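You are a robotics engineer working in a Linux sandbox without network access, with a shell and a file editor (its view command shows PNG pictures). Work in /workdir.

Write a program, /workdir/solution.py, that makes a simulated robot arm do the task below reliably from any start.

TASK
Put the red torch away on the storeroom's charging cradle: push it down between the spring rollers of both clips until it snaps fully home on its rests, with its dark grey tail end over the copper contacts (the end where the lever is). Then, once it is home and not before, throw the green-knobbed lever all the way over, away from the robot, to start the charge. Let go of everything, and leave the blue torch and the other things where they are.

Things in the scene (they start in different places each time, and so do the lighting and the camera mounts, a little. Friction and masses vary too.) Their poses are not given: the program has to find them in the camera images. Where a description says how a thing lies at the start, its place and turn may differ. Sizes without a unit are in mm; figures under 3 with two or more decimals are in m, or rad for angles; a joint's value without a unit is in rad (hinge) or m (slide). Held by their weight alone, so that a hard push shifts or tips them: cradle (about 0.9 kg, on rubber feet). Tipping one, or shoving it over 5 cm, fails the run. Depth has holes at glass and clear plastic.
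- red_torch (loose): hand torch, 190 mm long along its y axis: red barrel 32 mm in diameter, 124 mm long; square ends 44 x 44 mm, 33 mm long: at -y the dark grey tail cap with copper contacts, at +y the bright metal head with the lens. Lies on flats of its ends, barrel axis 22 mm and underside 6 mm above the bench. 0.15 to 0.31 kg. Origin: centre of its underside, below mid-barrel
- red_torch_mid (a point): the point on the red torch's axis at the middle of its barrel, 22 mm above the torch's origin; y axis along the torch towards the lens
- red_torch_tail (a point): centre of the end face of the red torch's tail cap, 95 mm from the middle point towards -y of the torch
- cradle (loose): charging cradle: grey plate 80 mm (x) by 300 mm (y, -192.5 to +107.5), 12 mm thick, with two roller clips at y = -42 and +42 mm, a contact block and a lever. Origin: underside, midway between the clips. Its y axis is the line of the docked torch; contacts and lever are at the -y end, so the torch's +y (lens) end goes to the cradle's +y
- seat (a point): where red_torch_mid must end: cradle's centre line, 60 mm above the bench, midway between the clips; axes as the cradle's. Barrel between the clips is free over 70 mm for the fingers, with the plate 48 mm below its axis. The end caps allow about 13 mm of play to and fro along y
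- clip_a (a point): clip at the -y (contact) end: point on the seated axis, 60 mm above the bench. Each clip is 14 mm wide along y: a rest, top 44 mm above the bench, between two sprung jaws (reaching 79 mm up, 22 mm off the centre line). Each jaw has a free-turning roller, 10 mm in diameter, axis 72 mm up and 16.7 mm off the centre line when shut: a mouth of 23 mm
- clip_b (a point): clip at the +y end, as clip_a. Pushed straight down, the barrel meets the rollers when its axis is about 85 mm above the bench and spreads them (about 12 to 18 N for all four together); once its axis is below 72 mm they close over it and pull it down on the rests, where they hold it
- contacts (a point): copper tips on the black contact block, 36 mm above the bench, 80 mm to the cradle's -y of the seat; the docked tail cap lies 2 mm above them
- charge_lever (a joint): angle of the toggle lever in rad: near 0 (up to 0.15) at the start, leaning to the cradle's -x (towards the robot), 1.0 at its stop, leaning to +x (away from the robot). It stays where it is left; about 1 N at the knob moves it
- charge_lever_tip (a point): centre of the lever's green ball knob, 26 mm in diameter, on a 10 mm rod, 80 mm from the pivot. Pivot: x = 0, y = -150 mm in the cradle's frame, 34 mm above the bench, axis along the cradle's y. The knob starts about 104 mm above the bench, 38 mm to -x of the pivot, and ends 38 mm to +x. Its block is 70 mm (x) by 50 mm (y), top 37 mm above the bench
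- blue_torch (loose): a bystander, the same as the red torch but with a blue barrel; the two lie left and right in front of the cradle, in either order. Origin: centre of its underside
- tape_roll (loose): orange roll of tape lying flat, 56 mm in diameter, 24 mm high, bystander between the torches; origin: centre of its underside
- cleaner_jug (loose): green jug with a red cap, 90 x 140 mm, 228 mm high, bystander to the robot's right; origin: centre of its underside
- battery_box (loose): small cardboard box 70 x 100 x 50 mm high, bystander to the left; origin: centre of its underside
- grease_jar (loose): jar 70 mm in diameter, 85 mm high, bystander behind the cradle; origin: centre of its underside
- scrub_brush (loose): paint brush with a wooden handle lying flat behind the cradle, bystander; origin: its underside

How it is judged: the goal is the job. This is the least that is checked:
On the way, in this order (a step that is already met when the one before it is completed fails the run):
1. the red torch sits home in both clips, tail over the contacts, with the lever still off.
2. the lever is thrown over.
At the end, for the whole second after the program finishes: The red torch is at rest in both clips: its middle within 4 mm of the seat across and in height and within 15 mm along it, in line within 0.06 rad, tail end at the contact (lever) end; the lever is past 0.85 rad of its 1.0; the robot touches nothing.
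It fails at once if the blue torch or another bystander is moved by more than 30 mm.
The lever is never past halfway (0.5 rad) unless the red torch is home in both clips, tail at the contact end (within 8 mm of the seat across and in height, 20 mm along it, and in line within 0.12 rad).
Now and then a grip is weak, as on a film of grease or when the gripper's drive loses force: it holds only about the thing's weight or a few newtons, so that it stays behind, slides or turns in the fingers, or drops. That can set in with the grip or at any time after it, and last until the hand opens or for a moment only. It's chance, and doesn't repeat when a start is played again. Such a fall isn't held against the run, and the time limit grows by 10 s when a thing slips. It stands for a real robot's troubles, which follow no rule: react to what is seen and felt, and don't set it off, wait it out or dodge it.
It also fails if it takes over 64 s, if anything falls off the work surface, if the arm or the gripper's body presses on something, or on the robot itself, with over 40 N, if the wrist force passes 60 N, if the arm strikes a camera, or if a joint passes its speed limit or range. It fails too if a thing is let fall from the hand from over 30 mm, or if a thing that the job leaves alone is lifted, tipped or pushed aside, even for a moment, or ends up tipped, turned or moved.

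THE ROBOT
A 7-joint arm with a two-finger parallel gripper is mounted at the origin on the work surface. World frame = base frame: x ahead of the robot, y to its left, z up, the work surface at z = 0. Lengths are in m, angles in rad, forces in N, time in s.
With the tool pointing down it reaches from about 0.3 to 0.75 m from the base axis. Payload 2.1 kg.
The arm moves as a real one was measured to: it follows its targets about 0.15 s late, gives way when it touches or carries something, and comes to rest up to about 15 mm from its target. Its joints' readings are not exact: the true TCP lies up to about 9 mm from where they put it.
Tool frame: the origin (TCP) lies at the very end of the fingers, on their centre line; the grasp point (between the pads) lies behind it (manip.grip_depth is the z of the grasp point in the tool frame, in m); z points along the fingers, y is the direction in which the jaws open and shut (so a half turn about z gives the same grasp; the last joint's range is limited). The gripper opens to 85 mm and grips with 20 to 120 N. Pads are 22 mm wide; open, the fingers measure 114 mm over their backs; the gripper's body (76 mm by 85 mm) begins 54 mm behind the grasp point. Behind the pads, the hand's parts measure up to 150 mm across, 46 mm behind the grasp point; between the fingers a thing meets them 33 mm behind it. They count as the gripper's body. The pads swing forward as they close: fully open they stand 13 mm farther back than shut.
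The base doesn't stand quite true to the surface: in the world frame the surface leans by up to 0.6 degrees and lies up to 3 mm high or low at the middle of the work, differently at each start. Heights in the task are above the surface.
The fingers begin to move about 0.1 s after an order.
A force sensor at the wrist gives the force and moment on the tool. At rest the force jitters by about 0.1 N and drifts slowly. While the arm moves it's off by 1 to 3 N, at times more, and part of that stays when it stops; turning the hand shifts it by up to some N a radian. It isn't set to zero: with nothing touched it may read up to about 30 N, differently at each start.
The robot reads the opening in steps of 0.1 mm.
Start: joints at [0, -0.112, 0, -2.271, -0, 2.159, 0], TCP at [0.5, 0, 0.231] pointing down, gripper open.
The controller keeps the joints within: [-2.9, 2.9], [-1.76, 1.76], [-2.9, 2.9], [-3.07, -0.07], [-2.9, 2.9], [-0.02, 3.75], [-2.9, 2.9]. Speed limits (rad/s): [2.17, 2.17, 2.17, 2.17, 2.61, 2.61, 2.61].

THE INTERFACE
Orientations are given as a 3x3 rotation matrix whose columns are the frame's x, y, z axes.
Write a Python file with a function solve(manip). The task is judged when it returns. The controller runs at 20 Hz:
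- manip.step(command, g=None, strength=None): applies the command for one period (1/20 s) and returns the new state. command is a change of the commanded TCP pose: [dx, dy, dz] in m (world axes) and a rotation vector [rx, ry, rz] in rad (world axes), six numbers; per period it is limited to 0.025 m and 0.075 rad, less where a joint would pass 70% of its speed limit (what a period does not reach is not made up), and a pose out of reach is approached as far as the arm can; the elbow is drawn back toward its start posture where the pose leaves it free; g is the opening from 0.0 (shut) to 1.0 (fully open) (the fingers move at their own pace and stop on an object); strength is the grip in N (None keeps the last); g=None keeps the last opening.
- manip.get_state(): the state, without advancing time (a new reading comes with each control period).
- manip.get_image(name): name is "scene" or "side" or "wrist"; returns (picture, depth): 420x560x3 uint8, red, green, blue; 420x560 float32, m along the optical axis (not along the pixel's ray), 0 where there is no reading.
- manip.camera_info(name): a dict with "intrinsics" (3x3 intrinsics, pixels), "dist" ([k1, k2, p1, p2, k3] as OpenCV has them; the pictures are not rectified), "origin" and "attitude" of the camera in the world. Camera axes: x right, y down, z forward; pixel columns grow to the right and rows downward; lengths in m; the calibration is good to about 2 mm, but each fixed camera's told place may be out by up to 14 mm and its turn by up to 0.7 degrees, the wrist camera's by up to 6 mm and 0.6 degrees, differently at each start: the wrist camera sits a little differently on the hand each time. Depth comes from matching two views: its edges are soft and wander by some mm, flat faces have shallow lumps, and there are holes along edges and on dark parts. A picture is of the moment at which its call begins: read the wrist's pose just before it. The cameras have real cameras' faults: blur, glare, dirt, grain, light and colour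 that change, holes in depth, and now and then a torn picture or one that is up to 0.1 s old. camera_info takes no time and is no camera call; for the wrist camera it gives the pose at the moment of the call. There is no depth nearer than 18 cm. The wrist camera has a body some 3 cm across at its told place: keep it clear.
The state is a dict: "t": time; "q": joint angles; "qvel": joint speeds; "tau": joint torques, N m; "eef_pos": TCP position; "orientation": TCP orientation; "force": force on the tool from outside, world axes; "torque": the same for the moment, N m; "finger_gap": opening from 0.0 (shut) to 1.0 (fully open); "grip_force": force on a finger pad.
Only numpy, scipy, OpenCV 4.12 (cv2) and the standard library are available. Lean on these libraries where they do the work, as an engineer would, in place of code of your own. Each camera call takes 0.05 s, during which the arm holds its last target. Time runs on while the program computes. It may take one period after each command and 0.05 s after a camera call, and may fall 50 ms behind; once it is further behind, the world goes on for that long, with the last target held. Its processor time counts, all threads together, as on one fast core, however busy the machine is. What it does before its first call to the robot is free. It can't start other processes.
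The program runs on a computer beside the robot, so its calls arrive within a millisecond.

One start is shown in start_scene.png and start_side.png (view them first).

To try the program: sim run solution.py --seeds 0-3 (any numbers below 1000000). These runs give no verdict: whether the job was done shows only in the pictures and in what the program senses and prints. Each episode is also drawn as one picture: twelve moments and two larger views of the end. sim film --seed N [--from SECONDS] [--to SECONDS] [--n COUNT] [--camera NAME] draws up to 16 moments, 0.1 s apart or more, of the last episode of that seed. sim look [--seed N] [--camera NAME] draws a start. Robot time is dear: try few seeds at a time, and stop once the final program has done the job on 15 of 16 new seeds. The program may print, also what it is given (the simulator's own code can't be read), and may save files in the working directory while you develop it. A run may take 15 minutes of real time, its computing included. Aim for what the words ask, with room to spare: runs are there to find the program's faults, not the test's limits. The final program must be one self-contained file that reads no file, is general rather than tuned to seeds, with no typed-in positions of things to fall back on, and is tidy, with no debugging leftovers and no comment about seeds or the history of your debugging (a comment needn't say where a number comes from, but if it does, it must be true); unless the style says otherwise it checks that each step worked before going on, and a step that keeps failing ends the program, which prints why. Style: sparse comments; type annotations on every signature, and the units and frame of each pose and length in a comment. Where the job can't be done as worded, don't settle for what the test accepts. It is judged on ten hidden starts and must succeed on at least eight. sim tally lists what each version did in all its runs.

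View /workdir/start_scene.png

View /workdir/start_side.png

```bash
cd /workdir; ls -la; sim --help; nproc; python3 -c "import numpy,scipy,cv2;print(numpy.__version__,scipy.__version__,cv2.__version__)"
```

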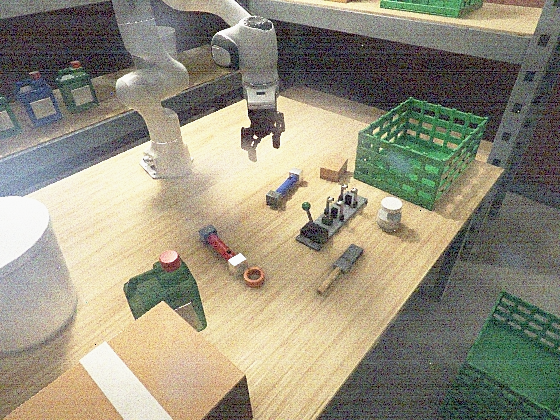

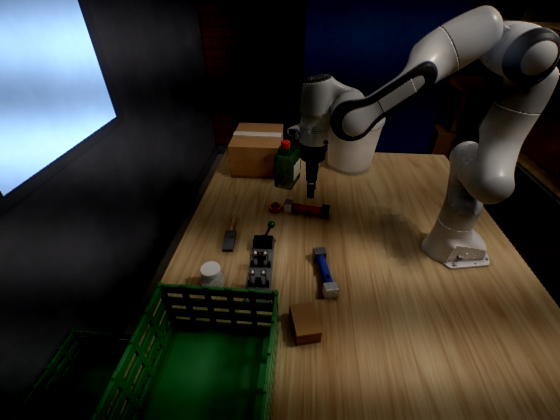

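```text
total 820
drwxr-xr-x  3 agent agent   4096 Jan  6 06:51 .
drwxr-xr-x 23 root  root    4096 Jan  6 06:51 ..
drwxr-xr-x  2 agent agent   4096 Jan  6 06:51 pics
-rw-r--r--  1 agent agent 587473 Jan  1  1970 start_scene.png
-rw-r--r--  1 agent agent 236571 Jan  1  1970 start_side.png
usage: sim [-h] {run,look,film,tally} ...

positional arguments:
  {run,look,film,tally}

options:
  -h, --help            show this help message and exit
4
2.3.5 1.16.1 4.12.0
```

```bash
cd /workdir; sim run --help; sim look --help; sim film --help; mkdir -p data; cat > probe.py <<'E'
import numpy as np, pickle, time, os
from scipy.spatial.transform import Rotation as Ro
def solve(m):
    out=[]
    print([a for a in dir(m) if not a.startswith('_')], m.grip_depth)
    s=m.get_state(); print(s)
    def snap(n):
        s=m.get_state(); ci=m.camera_info(n); im,d=m.get_image(n); out.append((n,s,ci,im,d)); return ci
    for n in('scene','side','wrist'): print(n,snap(n))
    cp=np.array(s['eef_pos']); R0=np.array(s['orientation'])
    for tgt in ([.45,0,.36],[.45,-.15,.30],[.45,.15,.30],[.56,0,.25]):
        a=cp.copy(); N=30
        for i in range(N):
            u=(i+1)/N; p=a+(np.array(tgt)-a)*(3*u*u-2*u**3); m.step(np.r_[p-cp,0,0,0]); cp=p
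        for i in range(12): s=m.step(np.zeros(6))
        print(tgt,s['eef_pos'],s['force'],Ro.from_matrix(s['orientation']@R0.T).as_rotvec())
        snap('wrist')
    snap('scene');snap('side')
    pickle.dump(out,open('data/p%d.pkl'%(time.time()*1000),'wb'))
E
time sim run probe.py --seeds 0-3; ls data pics
```

```text
usage: sim run [-h] [--seeds SEEDS] [--film] program

positional arguments:
  program

options:
  -h, --help     show this help message and exit
  --seeds SEEDS
  --film
usage: sim look [-h] [--seed SEED] [--camera CAMERA]

options:
  -h, --help       show this help message and exit
  --seed SEED
  --camera CAMERA
usage: sim film [-h] [--seed SEED] [--from START] [--to STOP] [--n N]
                [--camera CAMERA]

options:
  -h, --help       show this help message and exit
  --seed SEED
  --from START
  --to STOP
  --n N
  --camera CAMERA
seed 0: ran (10.37 s, 0.23 s of it while the program computed)
  peaks (forces smoothed over 0.04 s; joint_speed as a share of its limit): {'wrist_N': 1.1, 'joint_speed': 0.22}
  printed:
    ['PlanningError', 'camera_info', 'get_image', 'get_state', 'grip_depth', 'step'] -0.0187
    {'t': 0.0, 'q': array([-2.53603313e-05, -1.10918183e-01,  4.89392205e-05, -2.27117021e+00,
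           -3.67281232e-07,  2.15902049e+00,  4.81422286e-05]), 'qvel': array([-0.00184479, -0.00064445, -0.00107045,  0.00030119,  0.00132533,
            0.00305958,  0.00014701]), 'tau': array([ -0.17043996, -26.33914554,  -0.27788526,  22.63898263,
             0.57552831,   2.52060425,   0.06526744]), 'eef_pos': array([4.99729240e-01, 1.10113499e-05, 2.30790631e-01]), 'orientation': array([[ 9.99999241e-01, -2.46598653e-05, -1.23153872e-03],
           [-2.46669670e-05, -1.00000000e+00, -5.75134090e-06],
           [-1.23153858e-03,  5.78171486e-06, -9.99999242e-01]]), 'force': array([  3.70224473,   6.8844447 , -11.51669161]), 'torque': array([ 0.12060764, -0.09820293, -0.02105545]), 'grip_force': 0.0, 'finger_gap': 0.9999531615925058}
    scene {'intrinsics': array([[378.09916667,   0.        , 283.57166667],
           [  0.        , 377.62083333, 209.75083333],
           [  0.        ,   0.        ,   1.        ]]), 'dist': array([-0.0562 ,  0.06441,  0.0006 ,  0.00081, -0.02084]), 'origin': array([ 1.16088404, -0.66636919,  0.78158056]), 'attitude': array([[ 0.71477805,  0.44340022, -0.54082214],
           [ 0.69928938, -0.44284431,  0.56114462],
           [ 0.00931164, -0.77928503, -0.62660046]])}
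    side {'intrinsics': array([[305.865     ,   0.        , 279.66333333],
           [  0.        , 305.865     , 215.78833333],
           [  0.        ,   0.        ,   1.        ]]), 'dist': array([0., 0., 0., 0., 0.]), 'origin': array([0.5092234 , 0.85316654, 0.80647009]), 'attitude': array([[-0.99669056, -0.05217569,  0.0623348 ],
           [-0.08126688,  0.62159348, -0.77911311],
           [ 0.00190386, -0.78160044, -0.62377651]])}
    wrist {'intrinsics': array([[378.35 ,   0.   , 280.375],
           [  0.   , 378.175, 209.85 ],
           [  0.   ,   0.   ,   1.   ]]), 'dist': array([-0.028 ,  0.0185,  0.    ,  0.    ,  0.    ]), 'origin': array([ 0.4280491 , -0.02342469,  0.37340905]), 'attitude': array([[ 1.74203809e-03,  9.58728940e-01,  2.84316347e-01],
           [ 9.99998438e-01, -1.58545689e-03, -7.80862447e-04],
           [-2.97864114e-04,  2.84317263e-01, -9.58730205e-01]])}
    [0.45, 0, 0.36] [ 4.54898381e-01 -2.21454095e-05  3.56622826e-01] [  3.59770481   7.23513931 -12.48370508] [ 1.43290050e-05 -1.04882734e-02 -3.79683029e-05]
    [0.45, -0.15, 0.3] [ 0.4464451  -0.14574885  0.29990249] [  3.59682618   6.98762857 -11.7619892 ] [ 0.01273456  0.01475591 -0.01547028]
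    [0.45, 0.15, 0.3] [0.44535075 0.14615881 0.29928244] [  3.31586553   7.03558543 -11.80872101] [-0.01074848  0.00865985  0.0119874 ]
    [0.56, 0, 0.25] [0.5551808  0.00268517 0.2492521 ] [  3.5720346    7.16791942 -11.42653019] [ 0.00894804  0.00947357 -0.01811743]
seed 1: ran (10.32 s, 0.17 s of it while the program computed)
  peaks (forces smoothed over 0.04 s; joint_speed as a share of its limit): {'wrist_N': 1.11, 'joint_speed': 0.22}
  printed:
    ['PlanningError', 'camera_info', 'get_image', 'get_state', 'grip_depth', 'step'] -0.0187
    {'t': 0.0, 'q': array([ 5.49808600e-06, -1.10882507e-01,  5.75191996e-06, -2.27119381e+00,
            8.60704599e-06,  2.15910162e+00, -1.27817838e-05]), 'qvel': array([-0.00162121, -0.00011438,  0.00204904,  0.00201125,  0.00157943,
            0.00142295,  0.00072116]), 'tau': array([-1.65323760e-02, -2.61104812e+01, -9.92282705e-02,  2.27402303e+01,
            6.02614315e-01,  2.54702963e+00,  6.46521791e-02]), 'eef_pos': array([4.99738314e-01, 7.12668468e-06, 2.30769233e-01]), 'orientation': array([[ 9.99999268e-01,  1.92113015e-05, -1.20967909e-03],
           [ 1.92191905e-05, -1.00000000e+00,  6.51000280e-06],
           [-1.20967897e-03, -6.53324709e-06, -9.99999268e-01]]), 'force': array([ 0.96131379, -6.72803414, -2.97418363]), 'torque': array([-0.01927151,  0.03749974, -0.10115785]), 'grip_force': 0.0, 'finger_gap': 0.9999531615925058}
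    scene {'intrinsics': array([[378.09916667,   0.        , 283.57166667],
           [  0.        , 377.62083333, 209.75083333],
           [  0.        ,   0.        ,   1.        ]]), 'dist': array([-0.0562 ,  0.06441,  0.0006 ,  0.00081, -0.02084]), 'origin': array([ 1.15475925, -0.63850075,  0.77069829]), 'attitude': array([[ 0.73300465,  0.43627194, -0.52189173],
           [ 0.67999216, -0.48997717,  0.54546588],
           [-0.01774358, -0.75471131, -0.65581705]])}
    side {'intrinsics': array([[305.865     ,   0.        , 279.66333333],
           [  0.        , 305.865     , 215.78833333],
           [  0.        ,   0.        ,   1.        ]]), 'dist': array([0., 0., 0., 0., 0.]), 'origin': array([0.53237095, 0.85468016, 0.79535632]), 'attitude': array([[-0.99902405, -0.03386132,  0.02836104],
           [-0.04312284,  0.60877987, -0.79216633],
           [ 0.00955817, -0.79261622, -0.60964593]])}
    wrist {'intrinsics': array([[378.35 ,   0.   , 280.375],
           [  0.   , 378.175, 209.85 ],
           [  0.   ,   0.   ,   1.   ]]), 'dist': array([-0.028 ,  0.0185,  0.    ,  0.    ,  0.    ]), 'origin': array([ 0.42805129, -0.02342507,  0.37340727]), 'attitude': array([[ 1.74158198e-03,  9.58729189e-01,  2.84315509e-01],
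           [ 9.99998439e-01, -1.58501483e-03, -7.80749785e-04],
           [-2.97883310e-04,  2.84316425e-01, -9.58730453e-01]])}
    [0.45, 0, 0.36] [4.54877414e-01 1.68706944e-05 3.56656580e-01] [ 1.11172926 -6.49724751 -3.01737034] [ 1.72522851e-05 -1.04712637e-02  4.70980542e-05]
    [0.45, -0.15, 0.3] [ 0.44643368 -0.14577499  0.29992942] [ 0.98278359 -6.2702113  -3.43554335] [ 0.01267537  0.01479682 -0.01551407]
    [0.45, 0.15, 0.3] [0.44534152 0.14616501 0.29928466] [ 0.97862578 -6.59093838 -2.93145525] [-0.01074838  0.00874134  0.01189725]
    [0.56, 0, 0.25] [0.5551637  0.00266934 0.24927103] [ 0.55546139 -6.32866726 -2.76536328] [ 0.00887504  0.00952468 -0.0180986 ]
seed 2: ran (10.34 s, 0.19 s of it while the program computed)
  peaks (forces smoothed over 0.04 s; joint_speed as a share of its limit): {'wrist_N': 1.1, 'joint_speed': 0.22}
  printed:
    ['PlanningError', 'camera_info', 'get_image', 'get_state', 'grip_depth', 'step'] -0.0187
    {'t': 0.0, 'q': array([ 4.70640244e-05, -1.10890409e-01,  2.58732264e-05, -2.27117453e+00,
           -2.52111526e-05,  2.15912666e+00,  7.83374485e-06]), 'qvel': array([ 0.00126456,  0.000927  ,  0.00135737, -0.00150175,  0.0006989 ,
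            0.00027453,  0.00045193]), 'tau': array([ -0.20463147, -26.38520264,  -0.34102514,  22.62142795,
             0.58145212,   2.51833367,   0.03777956]), 'eef_pos': array([4.99754347e-01, 3.14292258e-05, 2.30784106e-01]), 'orientation': array([[ 9.99999327e-01,  7.89603672e-05, -1.15745429e-03],
           [ 7.89327339e-05, -9.99999997e-01, -2.39198146e-05],
           [-1.15745617e-03,  2.38284375e-05, -9.99999330e-01]]), 'force': array([-0.2788749 , -2.42822913, -9.92719568]), 'torque': array([ 0.1720603 , -0.01468857, -0.00205146]), 'grip_force': 0.0, 'finger_gap': 0.9999531615925058}
    scene {'intrinsics': array([[378.09916667,   0.        , 283.57166667],
           [  0.        , 377.62083333, 209.75083333],
           [  0.        ,   0.        ,   1.        ]]), 'dist': array([-0.0562 ,  0.06441,  0.0006 ,  0.00081, -0.02084]), 'origin': array([ 1.12935039, -0.63464819,  0.7653482 ]), 'attitude': array([[ 0.72811124,  0.44372684, -0.52245623],
           [ 0.68508037, -0.44574731,  0.57617204],
           [ 0.02277955, -0.77744185, -0.62854218]])}
    side {'intrinsics': array([[305.865     ,   0.        , 279.66333333],
           [  0.        , 305.865     , 215.78833333],
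           [  0.        ,   0.        ,   1.        ]]), 'dist': array([0., 0., 0., 0., 0.]), 'origin': array([0.51157489, 0.86447823, 0.81070358]), 'attitude': array([[-0.99594856, -0.06063397,  0.06640777],
           [-0.08968289,  0.61560345, -0.78293638],
           [ 0.00659169, -0.78572   , -0.61854719]])}
    wrist {'intrinsics': array([[378.35 ,   0.   , 280.375],
           [  0.   , 378.175, 209.85 ],
           [  0.   ,   0.   ,   1.   ]]), 'dist': array([-0.028 ,  0.0185,  0.    ,  0.    ,  0.    ]), 'origin': array([ 0.42804761, -0.02342047,  0.37340878]), 'attitude': array([[ 1.74191458e-03,  9.58728988e-01,  2.84316186e-01],
           [ 9.99998438e-01, -1.58531986e-03, -7.80890302e-04],
           [-2.97930073e-04,  2.84317102e-01, -9.58730252e-01]])}
    [0.45, 0, 0.36] [4.54865686e-01 5.82010026e-06 3.56640630e-01] [-0.34287217 -2.80997571 -9.80394393] [-2.39304923e-05 -1.04385085e-02 -5.12813252e-05]
    [0.45, -0.15, 0.3] [ 0.44642436 -0.14576701  0.29994529] [-0.06984223 -2.48388114 -9.54649406] [ 0.01273827  0.014753   -0.01559899]
    [0.45, 0.15, 0.3] [0.44530517 0.14614301 0.29928238] [ -0.06054173  -2.63371176 -10.14243571] [-0.0107499   0.00875607  0.01189515]
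    [0.56, 0, 0.25] [0.55513789 0.00267706 0.24923812] [ -0.23952893  -2.562551   -10.03267096] [ 0.0090198   0.00958428 -0.01827797]
seed 3: ran (10.22 s, 0.07 s of it while the program computed)
  peaks (forces smoothed over 0.04 s; joint_speed as a share of its limit): {'wrist_N': 1.11, 'joint_speed': 0.22}
  printed:
    ['PlanningError', 'camera_info', 'get_image', 'get_state', 'grip_depth', 'step'] -0.0187
    {'t': 0.0, 'q': array([ 1.73052389e-05, -1.10901877e-01, -5.29732631e-06, -2.27118336e+00,
            5.00779358e-05,  2.15908376e+00,  1.75668133e-05]), 'qvel': array([ 2.45620788e-04,  1.14797319e-03,  1.13770619e-04, -1.09283159e-03,
            5.44327463e-04, -9.51021748e-04, -6.99767318e-05]), 'tau': array([ -0.06147433, -26.57813675,  -0.20159484,  22.526266  ,
             0.57839139,   2.51586498,   0.0696712 ]), 'eef_pos': array([4.99739729e-01, 1.53128019e-05, 2.30782077e-01]), 'orientation': array([[ 9.99999282e-01, -3.33663293e-05, -1.19771930e-03],
           [-3.33157719e-05, -9.99999999e-01,  4.22313058e-05],
           [-1.19772071e-03, -4.21913725e-05, -9.99999282e-01]]), 'force': array([3.29962815, 0.10226505, 0.53380422]), 'torque': array([-0.00092874, -0.04861726,  0.00310423]), 'grip_force': 0.0, 'finger_gap': 0.9999531615925058}
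    scene {'intrinsics': array([[378.09916667,   0.        , 283.57166667],
           [  0.        , 377.62083333, 209.75083333],
           [  0.        ,   0.        ,   1.        ]]), 'dist': array([-0.0562 ,  0.06441,  0.0006 ,  0.00081, -0.02084]), 'origin': array([ 1.14266168, -0.62994754,  0.77190183]), 'attitude': array([[ 0.71364032,  0.45351263, -0.53389492],
           [ 0.70048853, -0.45571693,  0.54921571],
           [ 0.00577131, -0.76592974, -0.64289837]])}
    side {'intrinsics': array([[305.865     ,   0.        , 279.66333333],
           [  0.        , 305.865     , 215.78833333],
           [  0.        ,   0.        ,   1.        ]]), 'dist': array([0., 0., 0., 0., 0.]), 'origin': array([0.51842983, 0.8735294 , 0.79506076]), 'attitude': array([[-0.99833089, -0.03413303,  0.04658729],
           [-0.05771404,  0.61934978, -0.78299102],
           [-0.00212797, -0.78437286, -0.62028597]])}
    wrist {'intrinsics': array([[378.35 ,   0.   , 280.375],
           [  0.   , 378.175, 209.85 ],
           [  0.   ,   0.   ,   1.   ]]), 'dist': array([-0.028 ,  0.0185,  0.    ,  0.    ,  0.    ]), 'origin': array([ 0.42804614, -0.02342297,  0.37340853]), 'attitude': array([[ 1.74176197e-03,  9.58729319e-01,  2.84315069e-01],
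           [ 9.99998439e-01, -1.58518596e-03, -7.80806275e-04],
           [-2.97889612e-04,  2.84315985e-01, -9.58730584e-01]])}
    [0.45, 0, 0.36] [4.54903536e-01 8.58849162e-06 3.56651389e-01] [ 3.26391924 -0.29395923 -0.17818375] [-5.59104071e-05 -1.04932386e-02  5.87379439e-05]
    [0.45, -0.15, 0.3] [ 0.44644171 -0.145772    0.29996839] [3.03104692 0.34457495 0.51414922] [ 0.01265317  0.01466876 -0.01545708]
    [0.45, 0.15, 0.3] [0.44531229 0.14613429 0.29927196] [3.15045324 0.43924079 0.44789855] [-0.01084889  0.00873988  0.01196701]
    [0.56, 0, 0.25] [0.55514209 0.00268568 0.24926102] [ 2.9534053   0.33458295 -0.14698877] [ 0.00889419  0.00955093 -0.01811686]
seed 0 drawn, picture: /workdir/pics/film_4_0.png
seed 1 drawn, picture: /workdir/pics/film_4_1.png
seed 2 drawn, picture: /workdir/pics/film_4_2.png
seed 3 drawn, picture: /workdir/pics/film_4_3.png
4 run
data:
p1799218386730.pkl
p1799218387958.pkl
p1799218389977.pkl
p1799218390219.pkl

pics:
film_4_0.png
film_4_1.png
film_4_2.png
film_4_3.png

real	1m43.290s
user	0m0.058s
sys	0m0.014s
```

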